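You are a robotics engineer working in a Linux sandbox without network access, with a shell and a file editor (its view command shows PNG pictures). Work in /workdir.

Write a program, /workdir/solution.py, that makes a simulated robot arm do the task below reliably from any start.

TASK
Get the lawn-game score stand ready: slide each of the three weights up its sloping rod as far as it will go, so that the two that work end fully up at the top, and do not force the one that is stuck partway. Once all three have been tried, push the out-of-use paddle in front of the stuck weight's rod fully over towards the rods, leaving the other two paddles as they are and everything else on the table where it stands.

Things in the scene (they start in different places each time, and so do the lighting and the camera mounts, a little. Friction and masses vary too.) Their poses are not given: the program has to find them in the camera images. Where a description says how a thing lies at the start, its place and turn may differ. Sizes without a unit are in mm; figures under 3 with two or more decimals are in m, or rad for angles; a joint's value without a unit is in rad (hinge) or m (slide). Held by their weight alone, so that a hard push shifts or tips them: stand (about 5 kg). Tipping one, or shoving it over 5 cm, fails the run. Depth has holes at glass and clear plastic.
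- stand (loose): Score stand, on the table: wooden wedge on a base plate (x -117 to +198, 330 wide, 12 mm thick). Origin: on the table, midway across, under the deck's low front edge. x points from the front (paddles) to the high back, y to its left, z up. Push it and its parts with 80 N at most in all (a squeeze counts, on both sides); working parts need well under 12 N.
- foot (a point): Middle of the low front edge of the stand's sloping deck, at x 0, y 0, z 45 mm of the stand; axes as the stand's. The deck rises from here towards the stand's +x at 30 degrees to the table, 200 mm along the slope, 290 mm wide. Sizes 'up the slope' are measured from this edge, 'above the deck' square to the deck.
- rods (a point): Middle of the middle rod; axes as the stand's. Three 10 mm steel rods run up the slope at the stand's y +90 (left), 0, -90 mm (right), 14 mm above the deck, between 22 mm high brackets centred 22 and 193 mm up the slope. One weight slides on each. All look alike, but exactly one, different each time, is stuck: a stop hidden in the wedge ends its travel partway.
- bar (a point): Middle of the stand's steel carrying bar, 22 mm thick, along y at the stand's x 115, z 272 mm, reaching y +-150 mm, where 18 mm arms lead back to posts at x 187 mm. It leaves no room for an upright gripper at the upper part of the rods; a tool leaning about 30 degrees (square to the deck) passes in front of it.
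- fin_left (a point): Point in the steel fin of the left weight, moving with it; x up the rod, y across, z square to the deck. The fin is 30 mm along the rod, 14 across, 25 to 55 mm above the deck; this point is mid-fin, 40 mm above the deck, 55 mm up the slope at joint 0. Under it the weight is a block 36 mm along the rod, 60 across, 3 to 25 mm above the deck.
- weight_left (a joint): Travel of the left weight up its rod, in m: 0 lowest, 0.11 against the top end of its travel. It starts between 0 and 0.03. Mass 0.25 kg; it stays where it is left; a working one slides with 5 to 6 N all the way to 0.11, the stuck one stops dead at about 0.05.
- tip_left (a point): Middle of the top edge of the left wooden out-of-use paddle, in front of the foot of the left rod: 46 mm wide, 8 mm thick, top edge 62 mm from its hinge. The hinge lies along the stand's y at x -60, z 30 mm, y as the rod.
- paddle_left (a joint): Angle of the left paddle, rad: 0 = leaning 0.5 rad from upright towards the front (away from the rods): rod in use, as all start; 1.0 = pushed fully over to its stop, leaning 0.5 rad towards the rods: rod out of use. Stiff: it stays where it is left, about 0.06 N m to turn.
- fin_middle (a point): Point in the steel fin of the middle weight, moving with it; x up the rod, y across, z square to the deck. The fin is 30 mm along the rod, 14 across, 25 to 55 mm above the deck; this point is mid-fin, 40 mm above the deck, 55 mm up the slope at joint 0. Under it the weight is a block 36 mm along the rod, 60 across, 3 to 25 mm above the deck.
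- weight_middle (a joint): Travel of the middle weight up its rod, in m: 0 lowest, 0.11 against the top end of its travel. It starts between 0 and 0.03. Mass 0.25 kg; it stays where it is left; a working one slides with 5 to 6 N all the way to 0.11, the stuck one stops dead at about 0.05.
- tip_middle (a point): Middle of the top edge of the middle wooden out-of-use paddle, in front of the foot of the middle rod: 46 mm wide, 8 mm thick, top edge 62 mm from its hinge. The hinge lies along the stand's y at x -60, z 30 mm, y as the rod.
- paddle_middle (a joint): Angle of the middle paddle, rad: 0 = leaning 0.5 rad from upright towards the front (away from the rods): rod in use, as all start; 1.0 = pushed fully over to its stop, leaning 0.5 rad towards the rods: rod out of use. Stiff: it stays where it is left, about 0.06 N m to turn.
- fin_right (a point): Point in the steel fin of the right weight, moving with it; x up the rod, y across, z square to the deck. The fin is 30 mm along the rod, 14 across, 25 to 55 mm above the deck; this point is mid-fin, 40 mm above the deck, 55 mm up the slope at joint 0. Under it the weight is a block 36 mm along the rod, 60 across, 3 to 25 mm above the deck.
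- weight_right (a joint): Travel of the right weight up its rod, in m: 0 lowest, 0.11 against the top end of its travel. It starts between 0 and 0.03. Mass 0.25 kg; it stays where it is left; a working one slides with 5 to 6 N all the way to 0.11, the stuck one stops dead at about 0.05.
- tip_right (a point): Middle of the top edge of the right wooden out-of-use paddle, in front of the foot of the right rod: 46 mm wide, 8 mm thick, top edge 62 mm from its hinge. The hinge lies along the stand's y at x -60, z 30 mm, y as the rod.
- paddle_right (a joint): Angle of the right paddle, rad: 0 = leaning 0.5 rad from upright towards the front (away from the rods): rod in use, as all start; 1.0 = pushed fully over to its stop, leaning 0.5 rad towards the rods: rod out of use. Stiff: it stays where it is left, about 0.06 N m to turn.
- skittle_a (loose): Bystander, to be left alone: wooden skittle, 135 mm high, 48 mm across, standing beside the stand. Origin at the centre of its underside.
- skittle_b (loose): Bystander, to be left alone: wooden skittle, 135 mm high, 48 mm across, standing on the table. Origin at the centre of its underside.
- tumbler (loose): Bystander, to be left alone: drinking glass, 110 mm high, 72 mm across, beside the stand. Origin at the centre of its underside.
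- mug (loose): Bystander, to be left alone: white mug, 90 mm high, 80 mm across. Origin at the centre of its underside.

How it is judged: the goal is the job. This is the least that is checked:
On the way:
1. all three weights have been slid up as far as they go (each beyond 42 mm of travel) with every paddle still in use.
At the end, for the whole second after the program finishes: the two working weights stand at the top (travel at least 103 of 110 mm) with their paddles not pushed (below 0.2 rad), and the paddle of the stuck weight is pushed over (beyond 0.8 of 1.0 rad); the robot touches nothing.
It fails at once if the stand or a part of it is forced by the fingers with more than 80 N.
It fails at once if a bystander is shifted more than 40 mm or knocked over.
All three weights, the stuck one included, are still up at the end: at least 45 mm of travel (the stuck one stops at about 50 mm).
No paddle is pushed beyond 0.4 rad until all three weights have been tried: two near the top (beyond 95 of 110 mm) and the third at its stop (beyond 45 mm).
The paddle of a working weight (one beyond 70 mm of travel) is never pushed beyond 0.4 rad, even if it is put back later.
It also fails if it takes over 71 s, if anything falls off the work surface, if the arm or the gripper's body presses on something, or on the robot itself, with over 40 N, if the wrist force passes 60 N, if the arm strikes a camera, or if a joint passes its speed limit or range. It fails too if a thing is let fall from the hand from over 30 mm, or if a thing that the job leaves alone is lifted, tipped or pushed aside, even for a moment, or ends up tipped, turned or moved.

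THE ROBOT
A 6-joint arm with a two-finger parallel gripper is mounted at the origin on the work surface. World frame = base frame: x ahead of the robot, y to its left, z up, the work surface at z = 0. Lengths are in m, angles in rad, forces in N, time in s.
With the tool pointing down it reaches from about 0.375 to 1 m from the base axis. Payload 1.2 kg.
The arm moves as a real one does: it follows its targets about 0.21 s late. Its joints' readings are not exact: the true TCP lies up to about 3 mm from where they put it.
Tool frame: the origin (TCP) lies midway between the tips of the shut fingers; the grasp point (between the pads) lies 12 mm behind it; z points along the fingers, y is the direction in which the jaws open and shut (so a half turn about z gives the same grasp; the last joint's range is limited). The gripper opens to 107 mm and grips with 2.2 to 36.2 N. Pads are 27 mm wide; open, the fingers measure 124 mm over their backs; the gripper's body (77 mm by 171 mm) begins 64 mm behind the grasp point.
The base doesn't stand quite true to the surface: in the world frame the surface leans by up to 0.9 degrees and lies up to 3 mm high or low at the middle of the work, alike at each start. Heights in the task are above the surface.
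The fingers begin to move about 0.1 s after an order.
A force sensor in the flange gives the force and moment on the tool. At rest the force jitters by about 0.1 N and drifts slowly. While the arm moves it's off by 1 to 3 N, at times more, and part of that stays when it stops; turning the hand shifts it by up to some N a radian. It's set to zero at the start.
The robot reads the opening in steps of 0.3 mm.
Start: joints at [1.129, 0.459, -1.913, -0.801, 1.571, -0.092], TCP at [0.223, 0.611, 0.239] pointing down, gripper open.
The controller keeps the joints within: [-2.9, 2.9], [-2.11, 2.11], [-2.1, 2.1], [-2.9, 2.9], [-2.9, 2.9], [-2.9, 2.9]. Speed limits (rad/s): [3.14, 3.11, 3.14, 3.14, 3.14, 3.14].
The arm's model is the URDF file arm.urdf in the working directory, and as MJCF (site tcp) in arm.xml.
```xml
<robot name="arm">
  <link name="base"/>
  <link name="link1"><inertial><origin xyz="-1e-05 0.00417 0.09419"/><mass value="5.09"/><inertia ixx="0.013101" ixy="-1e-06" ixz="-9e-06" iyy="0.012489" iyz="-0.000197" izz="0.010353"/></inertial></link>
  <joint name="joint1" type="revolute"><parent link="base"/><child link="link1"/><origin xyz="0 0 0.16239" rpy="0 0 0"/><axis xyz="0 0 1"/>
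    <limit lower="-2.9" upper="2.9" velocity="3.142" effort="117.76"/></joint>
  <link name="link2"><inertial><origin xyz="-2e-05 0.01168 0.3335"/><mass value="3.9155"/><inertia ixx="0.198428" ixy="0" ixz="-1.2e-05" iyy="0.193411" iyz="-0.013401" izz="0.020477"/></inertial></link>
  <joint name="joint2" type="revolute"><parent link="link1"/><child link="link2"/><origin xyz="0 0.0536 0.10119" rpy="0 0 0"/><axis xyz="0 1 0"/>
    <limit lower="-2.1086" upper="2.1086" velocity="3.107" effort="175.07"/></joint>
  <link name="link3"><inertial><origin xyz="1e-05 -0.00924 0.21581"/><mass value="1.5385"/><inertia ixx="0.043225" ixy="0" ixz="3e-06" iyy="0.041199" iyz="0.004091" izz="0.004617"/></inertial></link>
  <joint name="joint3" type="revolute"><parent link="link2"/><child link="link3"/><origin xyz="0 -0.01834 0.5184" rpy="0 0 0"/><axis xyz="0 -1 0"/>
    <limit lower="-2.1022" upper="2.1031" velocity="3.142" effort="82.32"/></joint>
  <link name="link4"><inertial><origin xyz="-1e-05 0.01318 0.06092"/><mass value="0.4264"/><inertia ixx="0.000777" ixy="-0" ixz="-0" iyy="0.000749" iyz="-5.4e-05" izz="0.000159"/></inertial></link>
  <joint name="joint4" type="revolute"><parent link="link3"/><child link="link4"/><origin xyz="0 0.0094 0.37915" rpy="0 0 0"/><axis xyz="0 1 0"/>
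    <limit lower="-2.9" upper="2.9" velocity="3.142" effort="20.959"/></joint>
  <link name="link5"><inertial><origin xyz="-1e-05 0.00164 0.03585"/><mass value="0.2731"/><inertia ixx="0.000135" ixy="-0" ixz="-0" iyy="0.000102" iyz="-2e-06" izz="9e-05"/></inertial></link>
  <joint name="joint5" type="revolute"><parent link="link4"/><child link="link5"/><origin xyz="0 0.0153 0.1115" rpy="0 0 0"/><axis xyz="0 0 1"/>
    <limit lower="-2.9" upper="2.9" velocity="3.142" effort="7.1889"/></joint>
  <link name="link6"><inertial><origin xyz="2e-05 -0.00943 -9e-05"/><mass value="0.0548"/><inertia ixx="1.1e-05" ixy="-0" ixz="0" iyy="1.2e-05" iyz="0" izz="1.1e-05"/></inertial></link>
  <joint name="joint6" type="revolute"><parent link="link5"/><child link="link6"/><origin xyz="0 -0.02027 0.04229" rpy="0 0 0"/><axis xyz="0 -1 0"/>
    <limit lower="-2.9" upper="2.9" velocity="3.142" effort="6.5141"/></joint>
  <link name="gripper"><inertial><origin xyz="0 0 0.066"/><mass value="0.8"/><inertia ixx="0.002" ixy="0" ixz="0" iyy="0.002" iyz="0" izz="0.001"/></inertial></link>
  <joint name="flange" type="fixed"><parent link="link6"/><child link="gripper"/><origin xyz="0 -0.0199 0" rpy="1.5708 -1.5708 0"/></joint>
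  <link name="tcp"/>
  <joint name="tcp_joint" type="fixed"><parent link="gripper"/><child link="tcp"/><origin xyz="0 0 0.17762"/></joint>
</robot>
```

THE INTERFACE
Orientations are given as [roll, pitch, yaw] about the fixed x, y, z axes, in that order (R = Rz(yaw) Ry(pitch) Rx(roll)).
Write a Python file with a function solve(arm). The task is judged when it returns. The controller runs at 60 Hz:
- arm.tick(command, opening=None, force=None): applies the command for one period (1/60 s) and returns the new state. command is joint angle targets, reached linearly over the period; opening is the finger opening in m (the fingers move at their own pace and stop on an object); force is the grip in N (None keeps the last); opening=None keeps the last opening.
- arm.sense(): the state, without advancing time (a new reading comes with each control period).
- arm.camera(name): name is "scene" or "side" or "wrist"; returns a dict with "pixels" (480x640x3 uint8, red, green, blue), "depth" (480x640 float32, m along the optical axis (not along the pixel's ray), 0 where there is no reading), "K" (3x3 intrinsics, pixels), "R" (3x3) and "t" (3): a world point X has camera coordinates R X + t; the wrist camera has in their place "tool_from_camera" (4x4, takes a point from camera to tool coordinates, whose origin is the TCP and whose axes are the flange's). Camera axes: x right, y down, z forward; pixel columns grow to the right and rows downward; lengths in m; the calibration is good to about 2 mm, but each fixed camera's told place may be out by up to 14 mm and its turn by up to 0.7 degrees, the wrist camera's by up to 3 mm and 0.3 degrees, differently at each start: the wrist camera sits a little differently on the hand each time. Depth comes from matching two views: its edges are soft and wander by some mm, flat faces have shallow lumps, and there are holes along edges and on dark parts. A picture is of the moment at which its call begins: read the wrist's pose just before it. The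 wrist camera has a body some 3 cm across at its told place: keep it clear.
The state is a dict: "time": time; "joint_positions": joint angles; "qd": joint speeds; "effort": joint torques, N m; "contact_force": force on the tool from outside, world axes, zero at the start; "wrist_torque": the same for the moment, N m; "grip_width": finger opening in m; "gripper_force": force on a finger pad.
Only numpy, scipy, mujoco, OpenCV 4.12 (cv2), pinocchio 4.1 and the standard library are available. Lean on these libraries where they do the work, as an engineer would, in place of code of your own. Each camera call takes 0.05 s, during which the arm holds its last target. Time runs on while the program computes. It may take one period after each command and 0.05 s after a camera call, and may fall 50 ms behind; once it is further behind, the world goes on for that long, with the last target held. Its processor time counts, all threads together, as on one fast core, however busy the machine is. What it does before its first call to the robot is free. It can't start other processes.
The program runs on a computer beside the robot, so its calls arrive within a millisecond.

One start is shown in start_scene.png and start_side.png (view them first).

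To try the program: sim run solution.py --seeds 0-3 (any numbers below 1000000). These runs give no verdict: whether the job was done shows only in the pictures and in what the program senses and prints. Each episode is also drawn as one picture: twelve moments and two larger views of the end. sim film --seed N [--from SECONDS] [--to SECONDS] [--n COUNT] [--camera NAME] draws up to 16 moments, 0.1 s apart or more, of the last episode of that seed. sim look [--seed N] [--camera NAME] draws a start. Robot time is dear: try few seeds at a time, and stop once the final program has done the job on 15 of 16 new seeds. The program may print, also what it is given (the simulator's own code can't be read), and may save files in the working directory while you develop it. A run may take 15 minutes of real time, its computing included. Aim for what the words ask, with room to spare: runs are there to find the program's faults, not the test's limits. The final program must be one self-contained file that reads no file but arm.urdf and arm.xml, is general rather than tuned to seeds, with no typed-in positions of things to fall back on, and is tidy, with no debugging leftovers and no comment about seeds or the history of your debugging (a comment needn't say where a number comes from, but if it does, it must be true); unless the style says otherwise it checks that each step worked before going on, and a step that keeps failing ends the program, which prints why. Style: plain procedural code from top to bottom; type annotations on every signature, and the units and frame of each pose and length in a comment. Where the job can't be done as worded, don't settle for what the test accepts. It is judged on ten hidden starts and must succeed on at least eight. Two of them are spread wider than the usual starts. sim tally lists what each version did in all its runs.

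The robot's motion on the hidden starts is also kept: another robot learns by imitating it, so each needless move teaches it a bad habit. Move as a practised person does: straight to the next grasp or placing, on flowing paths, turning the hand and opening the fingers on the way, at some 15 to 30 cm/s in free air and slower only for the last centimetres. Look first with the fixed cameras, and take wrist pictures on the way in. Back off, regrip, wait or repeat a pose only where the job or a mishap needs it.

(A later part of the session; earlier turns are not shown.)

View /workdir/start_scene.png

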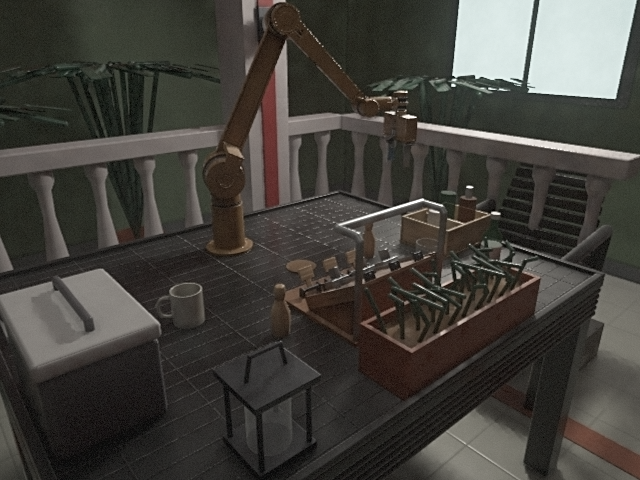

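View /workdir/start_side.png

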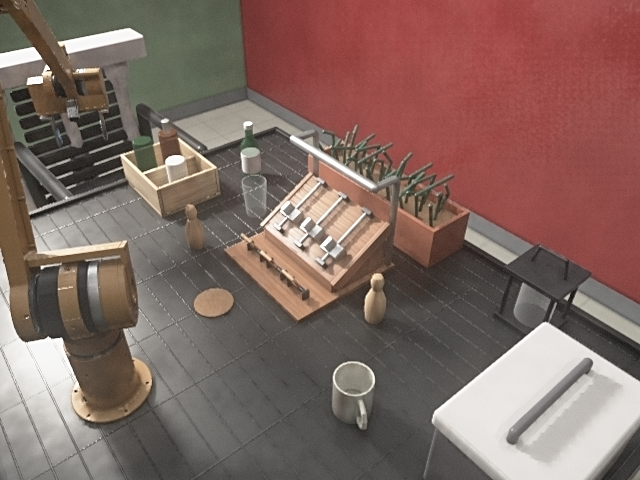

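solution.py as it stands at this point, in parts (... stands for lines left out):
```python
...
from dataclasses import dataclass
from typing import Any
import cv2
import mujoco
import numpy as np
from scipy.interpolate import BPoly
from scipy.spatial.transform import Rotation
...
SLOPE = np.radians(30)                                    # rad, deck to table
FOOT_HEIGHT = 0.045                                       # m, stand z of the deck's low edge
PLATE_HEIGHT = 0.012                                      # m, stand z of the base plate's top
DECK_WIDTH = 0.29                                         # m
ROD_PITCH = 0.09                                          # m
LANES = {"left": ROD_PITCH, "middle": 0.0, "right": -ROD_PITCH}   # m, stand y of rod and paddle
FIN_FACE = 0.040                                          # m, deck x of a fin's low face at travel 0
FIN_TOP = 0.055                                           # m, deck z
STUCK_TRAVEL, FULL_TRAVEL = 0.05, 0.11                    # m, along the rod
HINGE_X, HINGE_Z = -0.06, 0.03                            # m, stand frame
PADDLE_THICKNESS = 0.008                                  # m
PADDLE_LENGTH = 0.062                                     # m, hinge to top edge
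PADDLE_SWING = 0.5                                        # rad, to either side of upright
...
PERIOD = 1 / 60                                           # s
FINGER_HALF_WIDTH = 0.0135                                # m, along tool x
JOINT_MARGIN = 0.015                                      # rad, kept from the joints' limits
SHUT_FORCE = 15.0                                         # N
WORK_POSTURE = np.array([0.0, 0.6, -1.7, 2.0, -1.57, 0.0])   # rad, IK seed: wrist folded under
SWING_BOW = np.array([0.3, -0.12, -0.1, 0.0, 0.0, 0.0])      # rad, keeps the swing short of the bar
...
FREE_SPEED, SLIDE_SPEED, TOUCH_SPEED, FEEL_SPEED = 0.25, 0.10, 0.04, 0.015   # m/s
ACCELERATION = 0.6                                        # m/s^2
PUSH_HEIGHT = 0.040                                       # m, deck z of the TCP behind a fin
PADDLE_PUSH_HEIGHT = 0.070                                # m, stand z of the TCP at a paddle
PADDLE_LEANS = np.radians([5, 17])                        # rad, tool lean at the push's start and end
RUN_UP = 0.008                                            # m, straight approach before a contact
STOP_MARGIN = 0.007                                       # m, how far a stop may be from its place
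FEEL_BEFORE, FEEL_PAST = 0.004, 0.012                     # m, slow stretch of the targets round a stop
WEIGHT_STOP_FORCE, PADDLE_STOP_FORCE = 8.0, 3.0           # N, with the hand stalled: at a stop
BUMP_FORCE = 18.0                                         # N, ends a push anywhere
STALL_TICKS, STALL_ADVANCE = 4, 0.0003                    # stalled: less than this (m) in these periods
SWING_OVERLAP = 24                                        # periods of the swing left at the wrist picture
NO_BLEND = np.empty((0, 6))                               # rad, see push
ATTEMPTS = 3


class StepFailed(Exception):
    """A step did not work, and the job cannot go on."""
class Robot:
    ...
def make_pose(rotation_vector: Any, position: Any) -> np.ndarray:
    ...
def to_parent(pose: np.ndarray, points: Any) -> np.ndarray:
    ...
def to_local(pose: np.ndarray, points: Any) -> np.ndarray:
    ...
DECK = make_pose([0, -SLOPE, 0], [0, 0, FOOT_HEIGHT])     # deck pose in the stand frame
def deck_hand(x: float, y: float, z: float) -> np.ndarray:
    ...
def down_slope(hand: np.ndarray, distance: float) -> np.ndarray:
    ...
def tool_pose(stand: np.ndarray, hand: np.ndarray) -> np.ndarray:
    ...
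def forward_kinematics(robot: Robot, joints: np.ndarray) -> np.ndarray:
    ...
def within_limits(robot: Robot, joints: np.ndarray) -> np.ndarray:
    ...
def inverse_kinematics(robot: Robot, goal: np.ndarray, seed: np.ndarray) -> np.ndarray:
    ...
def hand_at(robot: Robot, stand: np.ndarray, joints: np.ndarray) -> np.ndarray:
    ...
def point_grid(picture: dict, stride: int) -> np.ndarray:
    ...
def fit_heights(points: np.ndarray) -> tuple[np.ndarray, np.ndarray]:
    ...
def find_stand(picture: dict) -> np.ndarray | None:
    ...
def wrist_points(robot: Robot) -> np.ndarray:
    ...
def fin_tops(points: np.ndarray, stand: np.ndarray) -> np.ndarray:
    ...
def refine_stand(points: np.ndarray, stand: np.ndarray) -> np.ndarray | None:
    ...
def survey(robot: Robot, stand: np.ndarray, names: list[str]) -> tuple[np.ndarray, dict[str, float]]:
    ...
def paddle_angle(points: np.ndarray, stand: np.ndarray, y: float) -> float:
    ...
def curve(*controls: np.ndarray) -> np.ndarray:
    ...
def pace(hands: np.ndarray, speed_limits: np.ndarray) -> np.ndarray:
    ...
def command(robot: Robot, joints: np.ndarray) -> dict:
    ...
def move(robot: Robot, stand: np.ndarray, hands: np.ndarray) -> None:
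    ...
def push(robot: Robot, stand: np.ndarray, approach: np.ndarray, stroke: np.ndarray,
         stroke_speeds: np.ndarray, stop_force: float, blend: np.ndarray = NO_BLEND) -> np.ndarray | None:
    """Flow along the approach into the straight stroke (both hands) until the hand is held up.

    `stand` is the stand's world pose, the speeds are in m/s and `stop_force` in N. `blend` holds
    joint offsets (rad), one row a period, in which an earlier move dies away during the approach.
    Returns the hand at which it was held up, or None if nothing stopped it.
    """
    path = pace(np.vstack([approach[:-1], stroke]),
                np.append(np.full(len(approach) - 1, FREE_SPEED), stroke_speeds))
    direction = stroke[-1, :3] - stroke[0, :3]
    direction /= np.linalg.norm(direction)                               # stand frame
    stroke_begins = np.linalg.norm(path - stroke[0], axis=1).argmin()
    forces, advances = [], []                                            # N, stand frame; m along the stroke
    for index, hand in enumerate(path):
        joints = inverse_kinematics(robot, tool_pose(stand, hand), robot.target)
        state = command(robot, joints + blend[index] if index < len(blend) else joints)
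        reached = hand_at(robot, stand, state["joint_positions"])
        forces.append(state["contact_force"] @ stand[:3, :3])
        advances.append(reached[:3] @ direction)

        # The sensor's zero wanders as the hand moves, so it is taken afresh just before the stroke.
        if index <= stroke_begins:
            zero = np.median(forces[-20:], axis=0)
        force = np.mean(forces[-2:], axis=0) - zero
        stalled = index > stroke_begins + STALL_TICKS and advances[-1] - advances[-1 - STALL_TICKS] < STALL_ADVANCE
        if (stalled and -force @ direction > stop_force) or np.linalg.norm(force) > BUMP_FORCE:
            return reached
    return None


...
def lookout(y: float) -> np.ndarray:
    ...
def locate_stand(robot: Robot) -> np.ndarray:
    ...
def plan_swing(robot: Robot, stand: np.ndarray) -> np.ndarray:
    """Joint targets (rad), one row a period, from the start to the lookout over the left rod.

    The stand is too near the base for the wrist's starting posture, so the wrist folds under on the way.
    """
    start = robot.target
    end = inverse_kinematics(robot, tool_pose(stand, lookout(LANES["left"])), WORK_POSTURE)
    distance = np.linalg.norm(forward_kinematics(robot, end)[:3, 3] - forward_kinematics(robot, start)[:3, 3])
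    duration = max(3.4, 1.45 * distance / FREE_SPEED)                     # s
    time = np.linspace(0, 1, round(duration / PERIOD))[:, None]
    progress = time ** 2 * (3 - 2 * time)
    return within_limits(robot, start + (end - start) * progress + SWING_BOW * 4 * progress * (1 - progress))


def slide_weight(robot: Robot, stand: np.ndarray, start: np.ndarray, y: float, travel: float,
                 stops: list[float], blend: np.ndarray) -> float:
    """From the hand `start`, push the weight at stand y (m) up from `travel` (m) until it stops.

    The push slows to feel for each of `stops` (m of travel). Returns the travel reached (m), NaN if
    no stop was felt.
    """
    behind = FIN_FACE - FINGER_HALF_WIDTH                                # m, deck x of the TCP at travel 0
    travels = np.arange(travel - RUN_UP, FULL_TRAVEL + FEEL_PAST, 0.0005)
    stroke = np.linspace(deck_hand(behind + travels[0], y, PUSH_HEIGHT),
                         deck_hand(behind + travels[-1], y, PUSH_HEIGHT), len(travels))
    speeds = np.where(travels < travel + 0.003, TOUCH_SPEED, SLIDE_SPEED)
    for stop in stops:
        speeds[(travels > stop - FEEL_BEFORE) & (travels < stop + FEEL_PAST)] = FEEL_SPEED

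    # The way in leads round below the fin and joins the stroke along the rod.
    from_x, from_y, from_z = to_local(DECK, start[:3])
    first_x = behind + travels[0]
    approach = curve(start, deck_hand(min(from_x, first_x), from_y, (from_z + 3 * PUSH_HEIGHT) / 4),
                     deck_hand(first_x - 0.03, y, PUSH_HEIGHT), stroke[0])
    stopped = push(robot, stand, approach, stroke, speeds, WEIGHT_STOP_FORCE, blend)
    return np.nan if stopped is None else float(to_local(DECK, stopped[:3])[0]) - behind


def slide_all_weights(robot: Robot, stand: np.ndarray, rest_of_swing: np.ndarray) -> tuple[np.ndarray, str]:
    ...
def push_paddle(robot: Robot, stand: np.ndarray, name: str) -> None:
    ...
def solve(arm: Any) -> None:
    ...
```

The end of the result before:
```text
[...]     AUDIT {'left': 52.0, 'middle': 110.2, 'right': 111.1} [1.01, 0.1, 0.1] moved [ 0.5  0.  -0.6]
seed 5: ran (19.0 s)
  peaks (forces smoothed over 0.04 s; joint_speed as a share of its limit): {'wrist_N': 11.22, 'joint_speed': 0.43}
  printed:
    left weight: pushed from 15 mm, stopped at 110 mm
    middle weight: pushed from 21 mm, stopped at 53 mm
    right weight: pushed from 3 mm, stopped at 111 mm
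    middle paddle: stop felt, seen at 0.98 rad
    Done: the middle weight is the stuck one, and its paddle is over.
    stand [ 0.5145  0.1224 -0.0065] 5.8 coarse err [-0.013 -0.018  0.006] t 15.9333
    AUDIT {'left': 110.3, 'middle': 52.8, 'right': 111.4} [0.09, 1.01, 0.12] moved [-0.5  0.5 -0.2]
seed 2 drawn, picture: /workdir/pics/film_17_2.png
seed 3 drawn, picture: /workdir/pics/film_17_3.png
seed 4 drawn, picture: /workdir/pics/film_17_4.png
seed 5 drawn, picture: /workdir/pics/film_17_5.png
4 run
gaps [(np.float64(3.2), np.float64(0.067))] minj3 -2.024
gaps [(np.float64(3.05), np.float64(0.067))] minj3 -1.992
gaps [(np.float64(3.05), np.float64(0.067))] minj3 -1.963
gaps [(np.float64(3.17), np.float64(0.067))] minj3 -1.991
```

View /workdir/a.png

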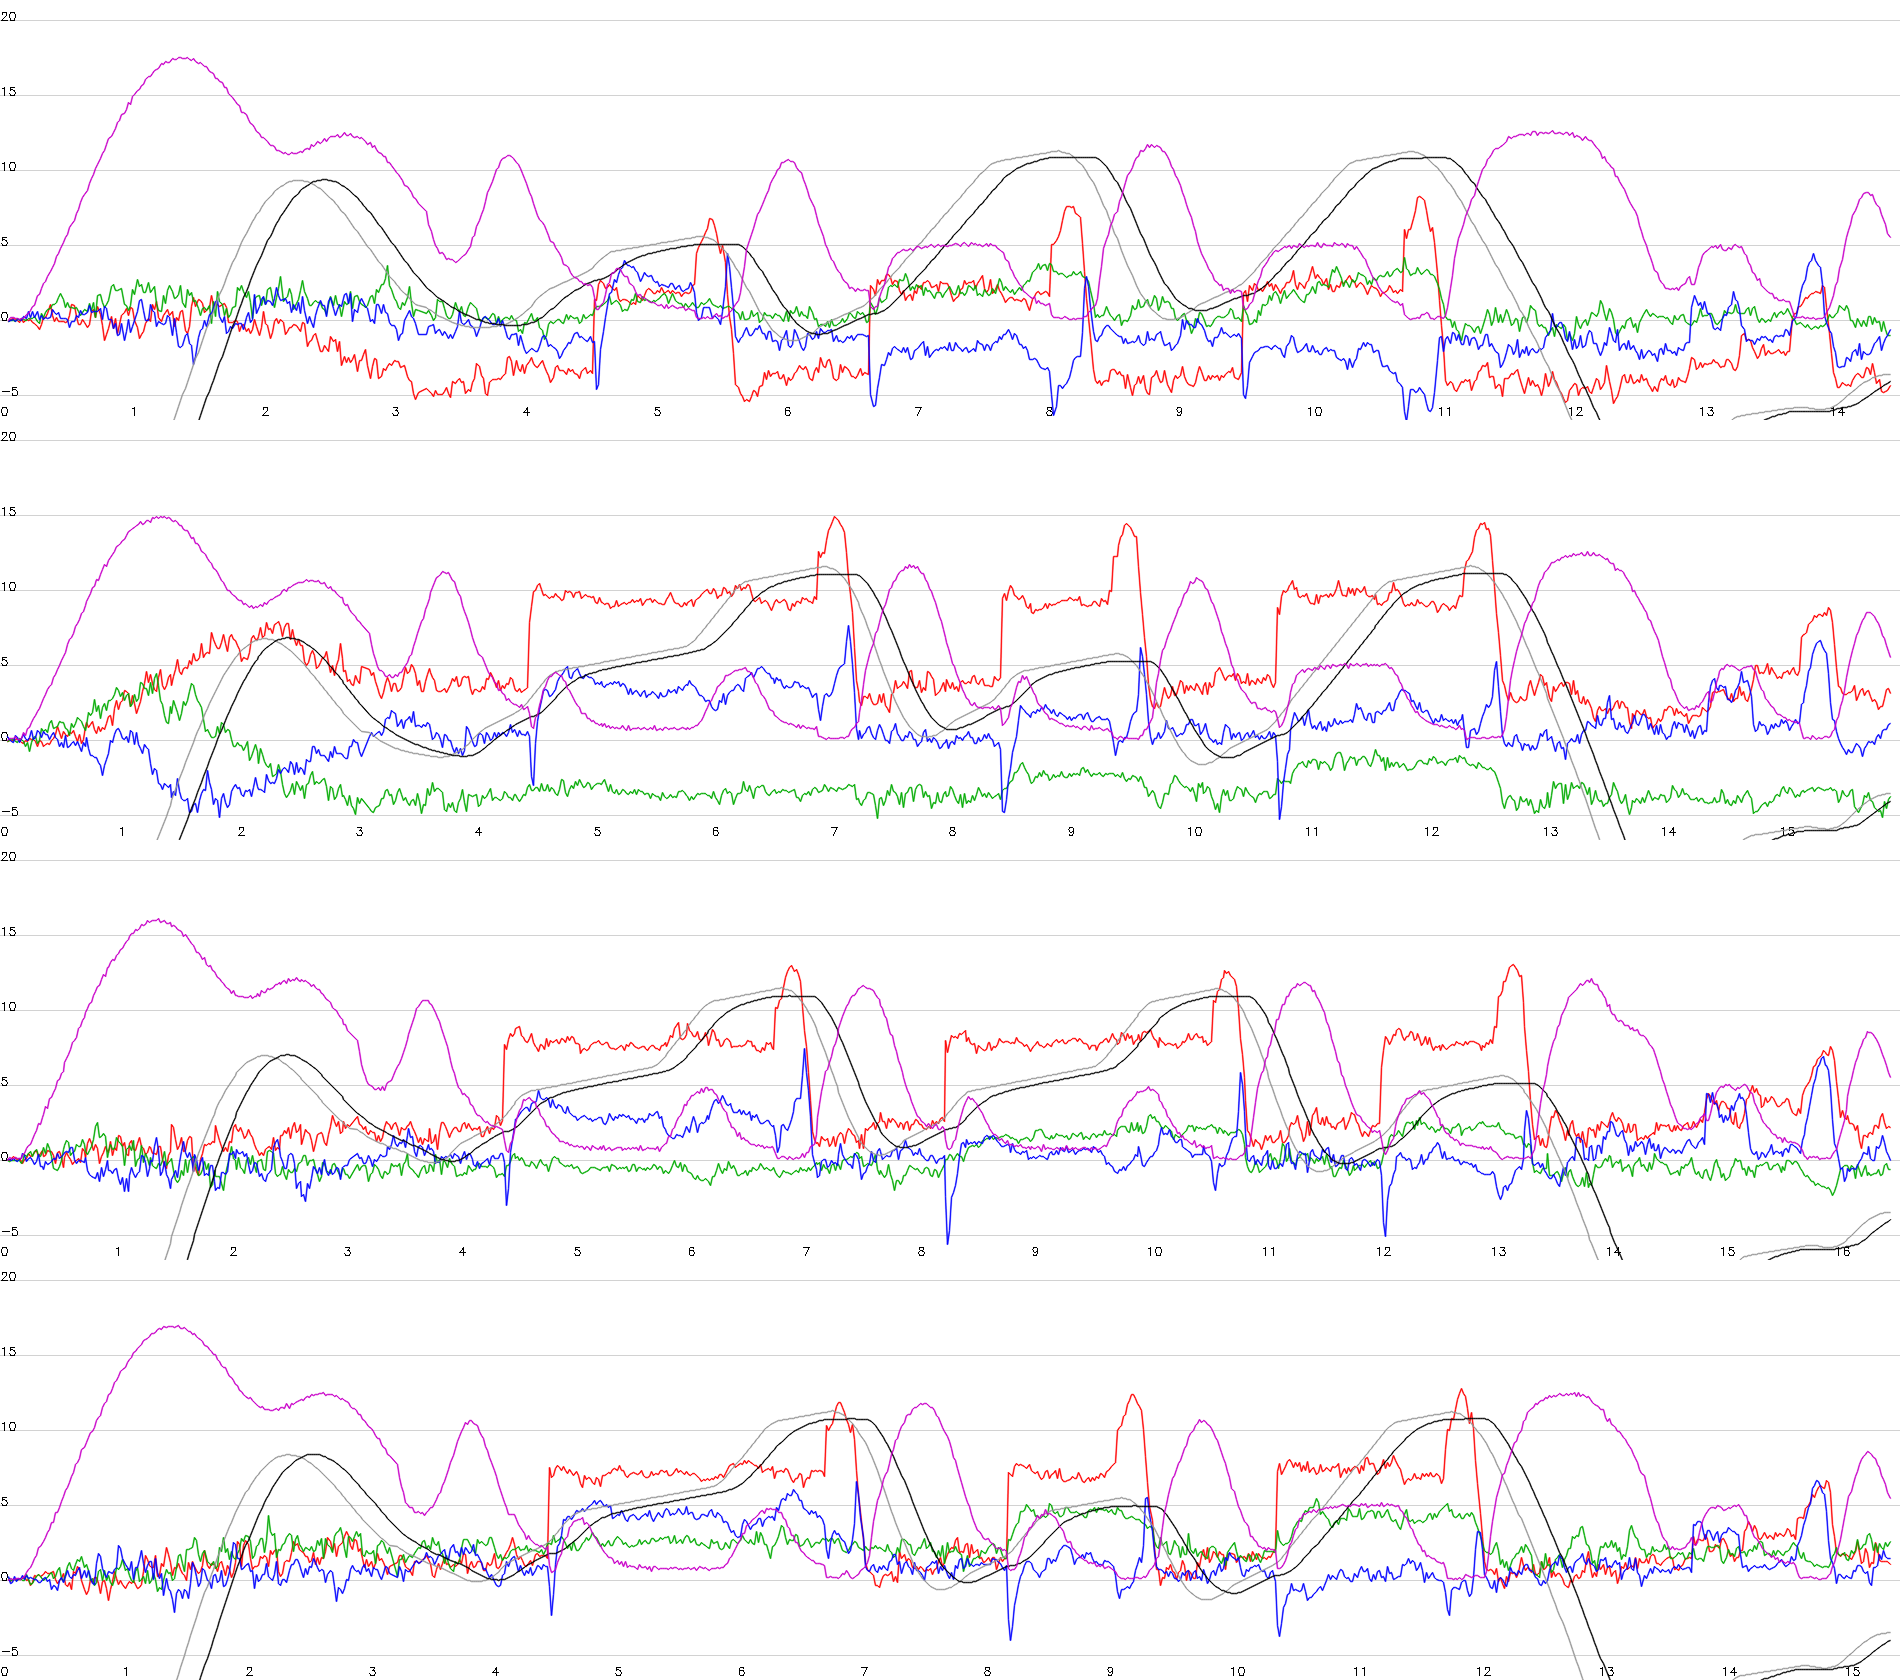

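```bash
cd /workdir; python3 - <<'E'
s=open('solution.py').read()
def rep(a,b):
    global s
    assert s.count(a)==1,a
    s=s.replace(a,b)
rep('''        if (stalled and -force @ direction > stop_force) or np.linalg.norm(force) > BUMP_FORCE:
''','''        bumped = index > RELEASE_TICKS and np.linalg.norm(force) > BUMP_FORCE
        if bumped or (stalled and -force @ direction > stop_force):
''')
rep("STALL_TICKS, STALL_ADVANCE =","RELEASE_TICKS = 30                                        # periods in which the last push's force fades\nSTALL_TICKS, STALL_ADVANCE =")
rep("max(3.4, 1.45 * distance / FREE_SPEED)","max(3.6, 1.6 * distance / FREE_SPEED)")
rep("SWING_OVERLAP = 24 ","SWING_OVERLAP = 26 ")
rep("# N, ends a push anywhere","# N, ends a push anywhere on its path")
rep("    behind = FIN_FACE","    behind = FIN_FACE")
rep("    from_x, from_y, from_z = to_local(DECK, start[:3])\n","    from_x, from_y, from_z = to_local(DECK, start[:3])                   # m, deck frame\n")
rep("    first_x = behind + travels[0]\n","    first_x = behind + travels[0]                                        # m, deck frame\n")
open('solution.py','w').write(s)
E
cat > fault.py <<'E'

_sw=slide_weight;_n=[0]
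def slide_weight(r,S,st,y,tr,stops,b):
    _n[0]+=1
    if _n[0]==1: return _sw(r,S,st,y+.026,tr,stops,b)
    return _sw(r,S,st,y,tr,stops,b)
_push=push;_m=[0]
def push(r,S,a,st,sp,f,b=NO_BLEND):
    if f==PADDLE_STOP_FORCE and not _m[0]:
        _m[0]=1;return _push(r,S,a,st[:90],sp[:90],f,b)
    return _push(r,S,a,st,sp,f,b)
E
cat solution.py fault.py tail.py > dev.py; sim run dev.py --seeds 6; cat solution.py
```

```text
seed 6: ran (27.27 s)
  peaks (forces smoothed over 0.04 s; joint_speed as a share of its limit): {'wrist_N': 12.03, 'joint_speed': 0.35}
  printed:
    left weight: pushed from 7 mm, stopped at nan mm
    left weight: pushed from 9 mm, stopped at 109 mm
    middle weight: pushed from 27 mm, stopped at 51 mm
    right weight: pushed from 15 mm, stopped at 108 mm
    middle paddle: stop not felt, seen at 0.61 rad
    middle paddle: stop felt, seen at 1.00 rad
    Done: the middle weight is the stuck one, and its paddle is over.
    stand [ 0.5416 -0.1048 -0.0006] -6.4 coarse err [-0.001 -0.002  0.001] t 24.2
    AUDIT {'left': 111.7, 'middle': 54.7, 'right': 112.6} [0.1, 1.0, 0.12] moved [ 0.4 -0.6 -0.3]
seed 6 drawn, picture: /workdir/pics/film_18_6.png
1 run
"""Slide the score stand's three weights up, then push over the stuck weight's paddle.

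The shut fingers do all the pushing, and the wrist force tells when a part is at its stop.

Units are m, rad, N and s. A pose is a 4x4 matrix. Frames:
  world  the robot's base.
  stand  origin on the table under the deck's low edge, x to the back, y left, z up.
  deck   origin on the deck's low edge, x up the slope, y left, z square to the deck.
A "hand" is (x, y, z, lean): the TCP in the stand frame (m), and the angle (rad) by which the
tool leans from upright towards the stand's front. The wrist camera is then on the front side.
"""
from dataclasses import dataclass
from typing import Any

import cv2
import mujoco
import numpy as np
from scipy.interpolate import BPoly
from scipy.spatial.transform import Rotation

# The stand.
SLOPE = np.radians(30)                                    # rad, deck to table
FOOT_HEIGHT = 0.045                                       # m, stand z of the deck's low edge
PLATE_HEIGHT = 0.012                                      # m, stand z of the base plate's top
DECK_WIDTH = 0.29                                         # m
ROD_PITCH = 0.09                                          # m
LANES = {"left": ROD_PITCH, "middle": 0.0, "right": -ROD_PITCH}   # m, stand y of rod and paddle
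FIN_FACE = 0.040                                          # m, deck x of a fin's low face at travel 0
FIN_TOP = 0.055                                           # m, deck z
STUCK_TRAVEL, FULL_TRAVEL = 0.05, 0.11                    # m, along the rod
HINGE_X, HINGE_Z = -0.06, 0.03                            # m, stand frame
PADDLE_THICKNESS = 0.008                                  # m
PADDLE_LENGTH = 0.062                                     # m, hinge to top edge
PADDLE_SWING = 0.5                                        # rad, to either side of upright

# The robot.
PERIOD = 1 / 60                                           # s
FINGER_HALF_WIDTH = 0.0135                                # m, along tool x
JOINT_MARGIN = 0.015                                      # rad, kept from the joints' limits
SHUT_FORCE = 15.0                                         # N
WORK_POSTURE = np.array([0.0, 0.6, -1.7, 2.0, -1.57, 0.0])   # rad, IK seed: wrist folded under
SWING_BOW = np.array([0.3, -0.12, -0.1, 0.0, 0.0, 0.0])      # rad, keeps the swing short of the bar

# The motion.
FREE_SPEED, SLIDE_SPEED, TOUCH_SPEED, FEEL_SPEED = 0.25, 0.10, 0.04, 0.015   # m/s
ACCELERATION = 0.6                                        # m/s^2
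PUSH_HEIGHT = 0.040                                       # m, deck z of the TCP behind a fin
PADDLE_PUSH_HEIGHT = 0.070                                # m, stand z of the TCP at a paddle
PADDLE_LEANS = np.radians([5, 17])                        # rad, tool lean at the push's start and end
RUN_UP = 0.008                                            # m, straight approach before a contact
STOP_MARGIN = 0.007                                       # m, how far a stop may be from its place
FEEL_BEFORE, FEEL_PAST = 0.004, 0.012                     # m, slow stretch of the targets round a stop
WEIGHT_STOP_FORCE, PADDLE_STOP_FORCE = 8.0, 3.0           # N, with the hand stalled: at a stop
BUMP_FORCE = 18.0                                         # N, ends a push anywhere on its path
RELEASE_TICKS = 30                                        # periods in which the last push's force fades
STALL_TICKS, STALL_ADVANCE = 4, 0.0003                    # stalled: less than this (m) in these periods
SWING_OVERLAP = 26                                        # periods of the swing left at the wrist picture
NO_BLEND = np.empty((0, 6))                               # rad, see push
ATTEMPTS = 3


class StepFailed(Exception):
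    """A step did not work, and the job cannot go on."""


@dataclass
class Robot:
    arm: Any
    model: mujoco.MjModel
    data: mujoco.MjData
    target: np.ndarray      # rad, the joint angles last commanded


# ---------------------------------------------------------------- geometry

def make_pose(rotation_vector: Any, position: Any) -> np.ndarray:
    """Pose from a rotation vector (rad) and a position (m), both in the parent frame."""
    pose = np.eye(4)
    pose[:3, :3] = Rotation.from_rotvec(rotation_vector).as_matrix()
    pose[:3, 3] = position
    return pose


def to_parent(pose: np.ndarray, points: Any) -> np.ndarray:
    """Points (m) in the pose's own frame, expressed in its parent frame."""
    return np.asarray(points) @ pose[:3, :3].T + pose[:3, 3]


def to_local(pose: np.ndarray, points: Any) -> np.ndarray:
    """Points (m) in the pose's parent frame, expressed in its own frame."""
    return (np.asarray(points) - pose[:3, 3]) @ pose[:3, :3]


DECK = make_pose([0, -SLOPE, 0], [0, 0, FOOT_HEIGHT])     # deck pose in the stand frame


def deck_hand(x: float, y: float, z: float) -> np.ndarray:
    """Hand square to the deck with its TCP at (x, y, z) (m, deck frame)."""
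    return np.append(to_parent(DECK, [x, y, z]), SLOPE)


def down_slope(hand: np.ndarray, distance: float) -> np.ndarray:
    """The hand moved by `distance` (m) along the deck's -x."""
    return hand - distance * np.append(DECK[:3, 0], 0)


def tool_pose(stand: np.ndarray, hand: np.ndarray) -> np.ndarray:
    """World pose of the tool for a hand; `stand` is the stand's world pose."""
    return stand @ make_pose([0, np.pi - hand[3], 0], hand[:3])


def forward_kinematics(robot: Robot, joints: np.ndarray) -> np.ndarray:
    """World pose of the tool at the joint angles (rad)."""
    robot.data.qpos[:] = joints
    mujoco.mj_kinematics(robot.model, robot.data)
    pose = np.eye(4)
    pose[:3, :3] = robot.data.site("tcp").xmat.reshape(3, 3)
    pose[:3, 3] = robot.data.site("tcp").xpos
    return pose


def within_limits(robot: Robot, joints: np.ndarray) -> np.ndarray:
    """The joint angles (rad), kept inside the joints' ranges."""
    lower, upper = robot.model.jnt_range.T
    return np.clip(joints, lower + JOINT_MARGIN, upper - JOINT_MARGIN)


def inverse_kinematics(robot: Robot, goal: np.ndarray, seed: np.ndarray) -> np.ndarray:
    """Joint angles (rad) near `seed` that put the tool at the world pose `goal`."""
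    joints = seed.copy()
    jacobian = np.zeros((6, 6))
    for _ in range(40):
        pose = forward_kinematics(robot, joints)
        turn = Rotation.from_matrix(goal[:3, :3] @ pose[:3, :3].T).as_rotvec()
        error = np.concatenate([goal[:3, 3] - pose[:3, 3], turn])
        if np.abs(error).max() < 1e-5:
            return joints
        mujoco.mj_comPos(robot.model, robot.data)
        mujoco.mj_jacSite(robot.model, robot.data, jacobian[:3], jacobian[3:], robot.model.site("tcp").id)
        step = np.linalg.lstsq(jacobian, error, rcond=None)[0]
        joints = within_limits(robot, joints + step / max(1.0, np.abs(step).max() / 0.3))
    raise StepFailed(f"the point {goal[:3, 3].round(3)} is out of the arm's reach")


def hand_at(robot: Robot, stand: np.ndarray, joints: np.ndarray) -> np.ndarray:
    """The hand at the joint angles (rad); `stand` is the stand's world pose."""
    pose = np.linalg.inv(stand) @ forward_kinematics(robot, joints)
    return np.append(pose[:3, 3], np.arctan2(pose[0, 2], -pose[2, 2]))


# ---------------------------------------------------------------- seeing

def point_grid(picture: dict, stride: int) -> np.ndarray:
    """Every stride-th pixel as a point (m, camera frame), NaN where there is no depth."""
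    depth = picture["depth"][::stride, ::stride]
    rows, columns = np.indices(depth.shape) * stride
    rays = np.dstack([columns, rows, np.ones(depth.shape)]) @ np.linalg.inv(picture["K"]).T
    return rays * np.where(depth > 0, depth, np.nan)[..., None]


def fit_heights(points: np.ndarray) -> tuple[np.ndarray, np.ndarray]:
    """Fit z = a x + b y + c to points (m), shedding outliers; returns (a, b, c) and the inliers."""
    design = np.column_stack([points[:, :2], np.ones(len(points))])
    inliers = np.ones(len(points), bool)
    for tolerance in (0.015, 0.008, 0.005, 0.004, 0.004):   # m
        plane = np.linalg.lstsq(design[inliers], points[inliers, 2], rcond=None)[0]
        inliers = np.abs(design @ plane - points[:, 2]) < tolerance
    return plane, points[inliers]


def find_stand(picture: dict) -> np.ndarray | None:
    """Rough world pose of the stand from a fixed camera: its deck is the largest 30 degree slope."""
    points = (point_grid(picture, 2) - picture["t"]) @ picture["R"]      # m, world
    normals = np.cross(np.roll(points, -2, 0) - np.roll(points, 2, 0),
                       np.roll(points, -2, 1) - np.roll(points, 2, 1))
    tilt = np.arctan2(np.hypot(normals[..., 0], normals[..., 1]), normals[..., 2])

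    # Heights are taken from the table as seen, which cancels much of the camera's mounting error.
    table, _ = fit_heights(points[(tilt < 0.25) & (np.abs(points[..., 2]) < 0.05)])
    points[..., 2] -= points[..., :2] @ table[:2] + table[2]

    sloping = (np.abs(tilt - SLOPE) < 0.2) & (np.abs(points[..., 2] - 0.1) < 0.06)
    joined = cv2.morphologyEx(sloping.astype(np.uint8), cv2.MORPH_CLOSE, np.ones((3, 3), np.uint8))
    _, labels = cv2.connectedComponents(joined)
    patch = points[sloping & (labels == np.bincount(labels[sloping], minlength=1).argmax())]
    if len(patch) < 200:
        return None
    plane, deck = fit_heights(patch)

    heading = make_pose([0, 0, np.arctan2(plane[1], plane[0])], [0, 0, 0])
    deck = to_local(heading, deck)                                       # m, the stand's axes
    foot_x = np.median(deck[:, 0] - (deck[:, 2] - FOOT_HEIGHT) / np.tan(SLOPE))
    right, left = np.percentile(deck[:, 1], [1, 99])
    if abs(left - right - DECK_WIDTH) > 0.05:
        return None
    return heading @ make_pose([0, 0, 0], [foot_x, (left + right) / 2, 0])


def wrist_points(robot: Robot) -> np.ndarray:
    """Take a wrist picture; returns its points (m, world)."""
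    tool = forward_kinematics(robot, robot.arm.sense()["joint_positions"])
    picture = robot.arm.camera("wrist")
    points = point_grid(picture, 3).reshape(-1, 3)
    return to_parent(tool @ picture["tool_from_camera"], points[np.isfinite(points[:, 2])])


def fin_tops(points: np.ndarray, stand: np.ndarray) -> np.ndarray:
    """Those of the points (m, world) that lie on top of the fins, in the deck frame (m)."""
    local = to_local(stand @ DECK, points)
    return local[np.all(np.abs(local - [0.11, 0, FIN_TOP]) < [0.085, 0.15, 0.005], axis=1)]


def refine_stand(points: np.ndarray, stand: np.ndarray) -> np.ndarray | None:
    """World pose of the stand, fitted to wrist points (m, world) from a rough pose."""
    # The planes of the deck and the base plate fix everything but the stand's y.
    for tolerance in (0.025, 0.015, 0.008, 0.004, 0.003, 0.003):        # m
        local = to_local(stand, points)
        over_deck = to_local(DECK, local) - [0.1, 0, 0]
        over_plate = local - [HINGE_X, 0, PLATE_HEIGHT]
        deck = np.all(np.abs(over_deck) < [0.09, 0.13, tolerance], axis=1)
        plate = np.all(np.abs(over_plate) < [0.048, 0.15, tolerance], axis=1)
        if min(deck.sum(), plate.sum()) < 300:
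            return None
        normals = np.repeat([DECK[:3, 2], [0, 0, 1]], [deck.sum(), plate.sum()], axis=0)
        design = np.column_stack([np.cross(np.vstack([local[deck], local[plate]]), normals), normals[:, ::2]])
        gaps = np.concatenate([over_deck[deck, 2], over_plate[plate, 2]])
        *turn, shift_x, shift_z = np.linalg.lstsq(design, gaps, rcond=None)[0]
        stand = stand @ make_pose(turn, [shift_x, 0, shift_z])

    # The fins repeat at the rods' pitch: their mean phase gives y.
    phase = np.angle(np.exp(2j * np.pi * fin_tops(points, stand)[:, 1] / ROD_PITCH).sum())
    return stand @ make_pose([0, 0, 0], [0, phase * ROD_PITCH / (2 * np.pi), 0])


def survey(robot: Robot, stand: np.ndarray, names: list[str]) -> tuple[np.ndarray, dict[str, float]]:
    """Measure with the wrist camera the stand's world pose and the named weights' travels (m)."""
    for _ in range(ATTEMPTS):
        points = wrist_points(robot)
        refined = refine_stand(points, stand)
        if refined is None:
            continue
        tops = fin_tops(points, refined)
        fins = {name: tops[np.abs(tops[:, 1] - LANES[name]) < 0.01, 0] for name in names}
        if min(len(fin) for fin in fins.values()) >= 10:
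            return refined, {name: float(np.percentile(fin, 5)) - FIN_FACE for name, fin in fins.items()}
    raise StepFailed("the wrist camera does not show the stand and its weights")


def paddle_angle(points: np.ndarray, stand: np.ndarray, y: float) -> float:
    """Angle (rad, NaN if unseen) of the paddle at stand y (m), from points (m, world) on its front face."""
    local = to_local(stand, points) - [HINGE_X, y, HINGE_Z]
    radius = np.hypot(local[:, 0], local[:, 2])
    lean = np.arctan2(local[:, 0], local[:, 2])
    rim = (np.abs(local[:, 1]) < 0.02) & (np.abs(radius - PADDLE_LENGTH + 0.006) < 0.006) & (np.abs(lean) < 0.8)
    if rim.sum() < 10:
        return np.nan
    return float(np.median(lean[rim] + PADDLE_THICKNESS / 2 / radius[rim])) + PADDLE_SWING


# ---------------------------------------------------------------- moving

def curve(*controls: np.ndarray) -> np.ndarray:
    """Closely spaced hands along the Bezier curve with these control hands."""
    return BPoly(np.array(controls)[:, None, :], [0, 1])(np.linspace(0, 1, 150))


def pace(hands: np.ndarray, speed_limits: np.ndarray) -> np.ndarray:
    """One hand per period along `hands`, from rest to rest, within the speed limits (m/s)."""
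    steps = np.diff(hands[:, :3], axis=0)
    lengths = np.linalg.norm(steps, axis=1)
    distance = np.append(0, np.cumsum(lengths))
    bends = np.linalg.norm(np.diff(steps / lengths[:, None], axis=0), axis=1) / lengths[1:]   # 1/m
    squared = np.minimum(speed_limits ** 2, np.pad(ACCELERATION / (bends + 1e-6), 1))
    gain = 2 * ACCELERATION * distance
    squared = np.minimum(np.minimum.accumulate(squared - gain) + gain,
                         np.minimum.accumulate((squared + gain)[::-1])[::-1] - gain)
    speeds = np.sqrt(np.maximum(squared, 0))
    times = np.append(0, np.cumsum(2 * lengths / (speeds[:-1] + speeds[1:])))
    ticks = np.arange(PERIOD, times[-1] + PERIOD, PERIOD)
    return np.column_stack([np.interp(ticks, times, column) for column in hands.T])


def command(robot: Robot, joints: np.ndarray) -> dict:
    """Send joint targets (rad) for one period, with the fingers shut; returns the state."""
    robot.target = joints
    return robot.arm.tick(joints, opening=0.0, force=SHUT_FORCE)


def move(robot: Robot, stand: np.ndarray, hands: np.ndarray) -> None:
    """Move through free air along the hands; `stand` is the stand's world pose."""
    for hand in pace(hands, np.full(len(hands), FREE_SPEED)):
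        command(robot, inverse_kinematics(robot, tool_pose(stand, hand), robot.target))


def push(robot: Robot, stand: np.ndarray, approach: np.ndarray, stroke: np.ndarray,
         stroke_speeds: np.ndarray, stop_force: float, blend: np.ndarray = NO_BLEND) -> np.ndarray | None:
    """Flow along the approach into the straight stroke (both hands) until the hand is held up.

    `stand` is the stand's world pose, the speeds are in m/s and `stop_force` in N. `blend` holds
    joint offsets (rad), one row a period, in which an earlier move dies away during the approach.
    Returns the hand at which it was held up, or None if nothing stopped it.
    """
    path = pace(np.vstack([approach[:-1], stroke]),
                np.append(np.full(len(approach) - 1, FREE_SPEED), stroke_speeds))
    direction = stroke[-1, :3] - stroke[0, :3]
    direction /= np.linalg.norm(direction)                               # stand frame
    stroke_begins = np.linalg.norm(path - stroke[0], axis=1).argmin()
    forces, advances = [], []                                            # N, stand frame; m along the stroke
    for index, hand in enumerate(path):
        joints = inverse_kinematics(robot, tool_pose(stand, hand), robot.target)
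        state = command(robot, joints + blend[index] if index < len(blend) else joints)
        reached = hand_at(robot, stand, state["joint_positions"])
        forces.append(state["contact_force"] @ stand[:3, :3])
        advances.append(reached[:3] @ direction)

        # The sensor's zero wanders as the hand moves, so it is taken afresh just before the stroke.
        if index <= stroke_begins:
            zero = np.median(forces[-20:], axis=0)
        force = np.mean(forces[-2:], axis=0) - zero
        stalled = index > stroke_begins + STALL_TICKS and advances[-1] - advances[-1 - STALL_TICKS] < STALL_ADVANCE
        bumped = index > RELEASE_TICKS and np.linalg.norm(force) > BUMP_FORCE
        if bumped or (stalled and -force @ direction > stop_force):
            return reached
    return None


# ---------------------------------------------------------------- the job

def lookout(y: float) -> np.ndarray:
    """Hand above the foot of the rod at stand y (m), from which the wrist camera sees the stand."""
    return deck_hand(0.03, y + 0.015, 0.15)


def locate_stand(robot: Robot) -> np.ndarray:
    """Rough world pose of the stand, from the side camera."""
    for _ in range(ATTEMPTS):
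        stand = find_stand(robot.arm.camera("side"))
        if stand is not None:
            return stand
    raise StepFailed("the side camera does not show the stand's deck")


def plan_swing(robot: Robot, stand: np.ndarray) -> np.ndarray:
    """Joint targets (rad), one row a period, from the start to the lookout over the left rod.

    The stand is too near the base for the wrist's starting posture, so the wrist folds under on the way.
    """
    start = robot.target
    end = inverse_kinematics(robot, tool_pose(stand, lookout(LANES["left"])), WORK_POSTURE)
    distance = np.linalg.norm(forward_kinematics(robot, end)[:3, 3] - forward_kinematics(robot, start)[:3, 3])
    duration = max(3.6, 1.6 * distance / FREE_SPEED)                     # s
    time = np.linspace(0, 1, round(duration / PERIOD))[:, None]
    progress = time ** 2 * (3 - 2 * time)
    return within_limits(robot, start + (end - start) * progress + SWING_BOW * 4 * progress * (1 - progress))


def slide_weight(robot: Robot, stand: np.ndarray, start: np.ndarray, y: float, travel: float,
                 stops: list[float], blend: np.ndarray) -> float:
    """From the hand `start`, push the weight at stand y (m) up from `travel` (m) until it stops.

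    The push slows to feel for each of `stops` (m of travel). Returns the travel reached (m), NaN if
    no stop was felt.
    """
    behind = FIN_FACE - FINGER_HALF_WIDTH                                # m, deck x of the TCP at travel 0
    travels = np.arange(travel - RUN_UP, FULL_TRAVEL + FEEL_PAST, 0.0005)
    stroke = np.linspace(deck_hand(behind + travels[0], y, PUSH_HEIGHT),
                         deck_hand(behind + travels[-1], y, PUSH_HEIGHT), len(travels))
    speeds = np.where(travels < travel + 0.003, TOUCH_SPEED, SLIDE_SPEED)
    for stop in stops:
        speeds[(travels > stop - FEEL_BEFORE) & (travels < stop + FEEL_PAST)] = FEEL_SPEED

    # The way in leads round below the fin and joins the stroke along the rod.
    from_x, from_y, from_z = to_local(DECK, start[:3])                   # m, deck frame
    first_x = behind + travels[0]                                        # m, deck frame
    approach = curve(start, deck_hand(min(from_x, first_x), from_y, (from_z + 3 * PUSH_HEIGHT) / 4),
                     deck_hand(first_x - 0.03, y, PUSH_HEIGHT), stroke[0])
    stopped = push(robot, stand, approach, stroke, speeds, WEIGHT_STOP_FORCE, blend)
    return np.nan if stopped is None else float(to_local(DECK, stopped[:3])[0]) - behind


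def slide_all_weights(robot: Robot, stand: np.ndarray, rest_of_swing: np.ndarray) -> tuple[np.ndarray, str]:
    """Try the weights from left to right; returns the stand's world pose and the stuck weight's name.

    `stand` is its rough world pose. `rest_of_swing` holds the joint targets (rad) that remain of the
    swing to the lookout: they overlap the first approach, so that the hand does not come to rest.
    """
    stand, travels = survey(robot, stand, list(LANES))
    start = hand_at(robot, stand, rest_of_swing[-1])
    aligned = inverse_kinematics(robot, tool_pose(stand, start), rest_of_swing[-1])
    blend = rest_of_swing - np.linspace(aligned, rest_of_swing[-1], len(rest_of_swing))
    stuck = None
    for name, y in LANES.items():
        stops = [FULL_TRAVEL] if stuck else [STUCK_TRAVEL, FULL_TRAVEL]
        for attempt in range(ATTEMPTS):
            if attempt:
                stand, seen = survey(robot, stand, [name])
                travels.update(seen)
                start = hand_at(robot, stand, robot.target)
            reached = slide_weight(robot, stand, start, y, travels[name], stops, blend)
            print(f"{name} weight: pushed from {travels[name] * 1000:.0f} mm, stopped at {reached * 1000:.0f} mm")
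            start, blend = hand_at(robot, stand, robot.target), NO_BLEND
            if any(abs(reached - stop) < STOP_MARGIN for stop in stops):
                break
            move(robot, stand, curve(start, down_slope(start, 0.03), lookout(y)))
        else:
            raise StepFailed(f"the {name} weight does not come to a stop where it should")
        if abs(reached - STUCK_TRAVEL) < STOP_MARGIN:
            stuck = name
    if stuck is None:
        move(robot, stand, curve(start, down_slope(start, 0.03), lookout(y)))
        raise StepFailed("all three weights went to the top, so there is no paddle to push")
    return stand, stuck


def push_paddle(robot: Robot, stand: np.ndarray, name: str) -> None:
    """Push the named paddle over to its stop and lift the hand clear; `stand` is the world pose."""
    y = LANES[name]
    # Stand x (m) of the TCP as the fingers meet the paddle's top edge, and as their leading edge
    # holds its face against the stop.
    touch_x = HINGE_X - PADDLE_LENGTH * np.sin(PADDLE_SWING) - PADDLE_THICKNESS / 2 - FINGER_HALF_WIDTH
    edge_z = PADDLE_PUSH_HEIGHT + FINGER_HALF_WIDTH * np.sin(PADDLE_LEANS[1])
    stop_x = (HINGE_X + (edge_z - HINGE_Z) * np.tan(PADDLE_SWING) - PADDLE_THICKNESS / 2 / np.cos(PADDLE_SWING)
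              - FINGER_HALF_WIDTH * np.cos(PADDLE_LEANS[1]))

    # Nearly upright, the gripper's body stays above the skittles; leaning keeps the wrist off the bar.
    xs = np.arange(touch_x - RUN_UP, stop_x + FEEL_PAST, 0.0005)
    leans = np.interp(xs, [xs[0], stop_x - FEEL_BEFORE], PADDLE_LEANS)
    stroke = np.column_stack([xs, np.full(len(xs), y), np.full(len(xs), PADDLE_PUSH_HEIGHT), leans])
    speeds = np.select([xs < touch_x, xs < stop_x - FEEL_BEFORE], [TOUCH_SPEED, SLIDE_SPEED], FEEL_SPEED)

    for _ in range(ATTEMPTS):
        # Back off the fin, arc over the paddles and come down in front of this one.
        start = hand_at(robot, stand, robot.target)
        approach = curve(start, down_slope(start, 0.04), stroke[0] + [0.02, 0, 0.13, 0.15],
                         stroke[0] + [-0.025, 0, 0.05, 0], stroke[0] + [-0.012, 0, 0, 0], stroke[0])
        stopped = push(robot, stand, approach, stroke, speeds, PADDLE_STOP_FORCE)
        end = hand_at(robot, stand, robot.target)
        move(robot, stand, curve(end, end + [-0.015, 0, 0.01, 0], end + [-0.015, 0, 0.07, 0]))
        angle = paddle_angle(wrist_points(robot), stand, y)
        felt_stop = stopped is not None and abs(stopped[0] - stop_x) < STOP_MARGIN
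        print(f"{name} paddle: stop {'felt' if felt_stop else 'not felt'}, seen at {angle:.2f} rad")
        if angle > 2 * PADDLE_SWING - (0.15 if felt_stop else 0.05):
            return
    raise StepFailed(f"the {name} paddle does not go over to its stop")


def solve(arm: Any) -> None:
    """Do the whole job, or print why it had to stop."""
    model = mujoco.MjModel.from_xml_path("arm.xml")
    robot = Robot(arm, model, mujoco.MjData(model), np.array(arm.sense()["joint_positions"]))
    try:
        stand = locate_stand(robot)                                      # world pose
        swing = plan_swing(robot, stand)
        for joints in swing[:-SWING_OVERLAP]:
            command(robot, joints)
        stand, stuck = slide_all_weights(robot, stand, swing[-SWING_OVERLAP:])
        push_paddle(robot, stand, stuck)
        print(f"Done: the {stuck} weight is the stuck one, and its paddle is over.")
    except StepFailed as failure:
        print(f"Stopped: {failure}.")
```

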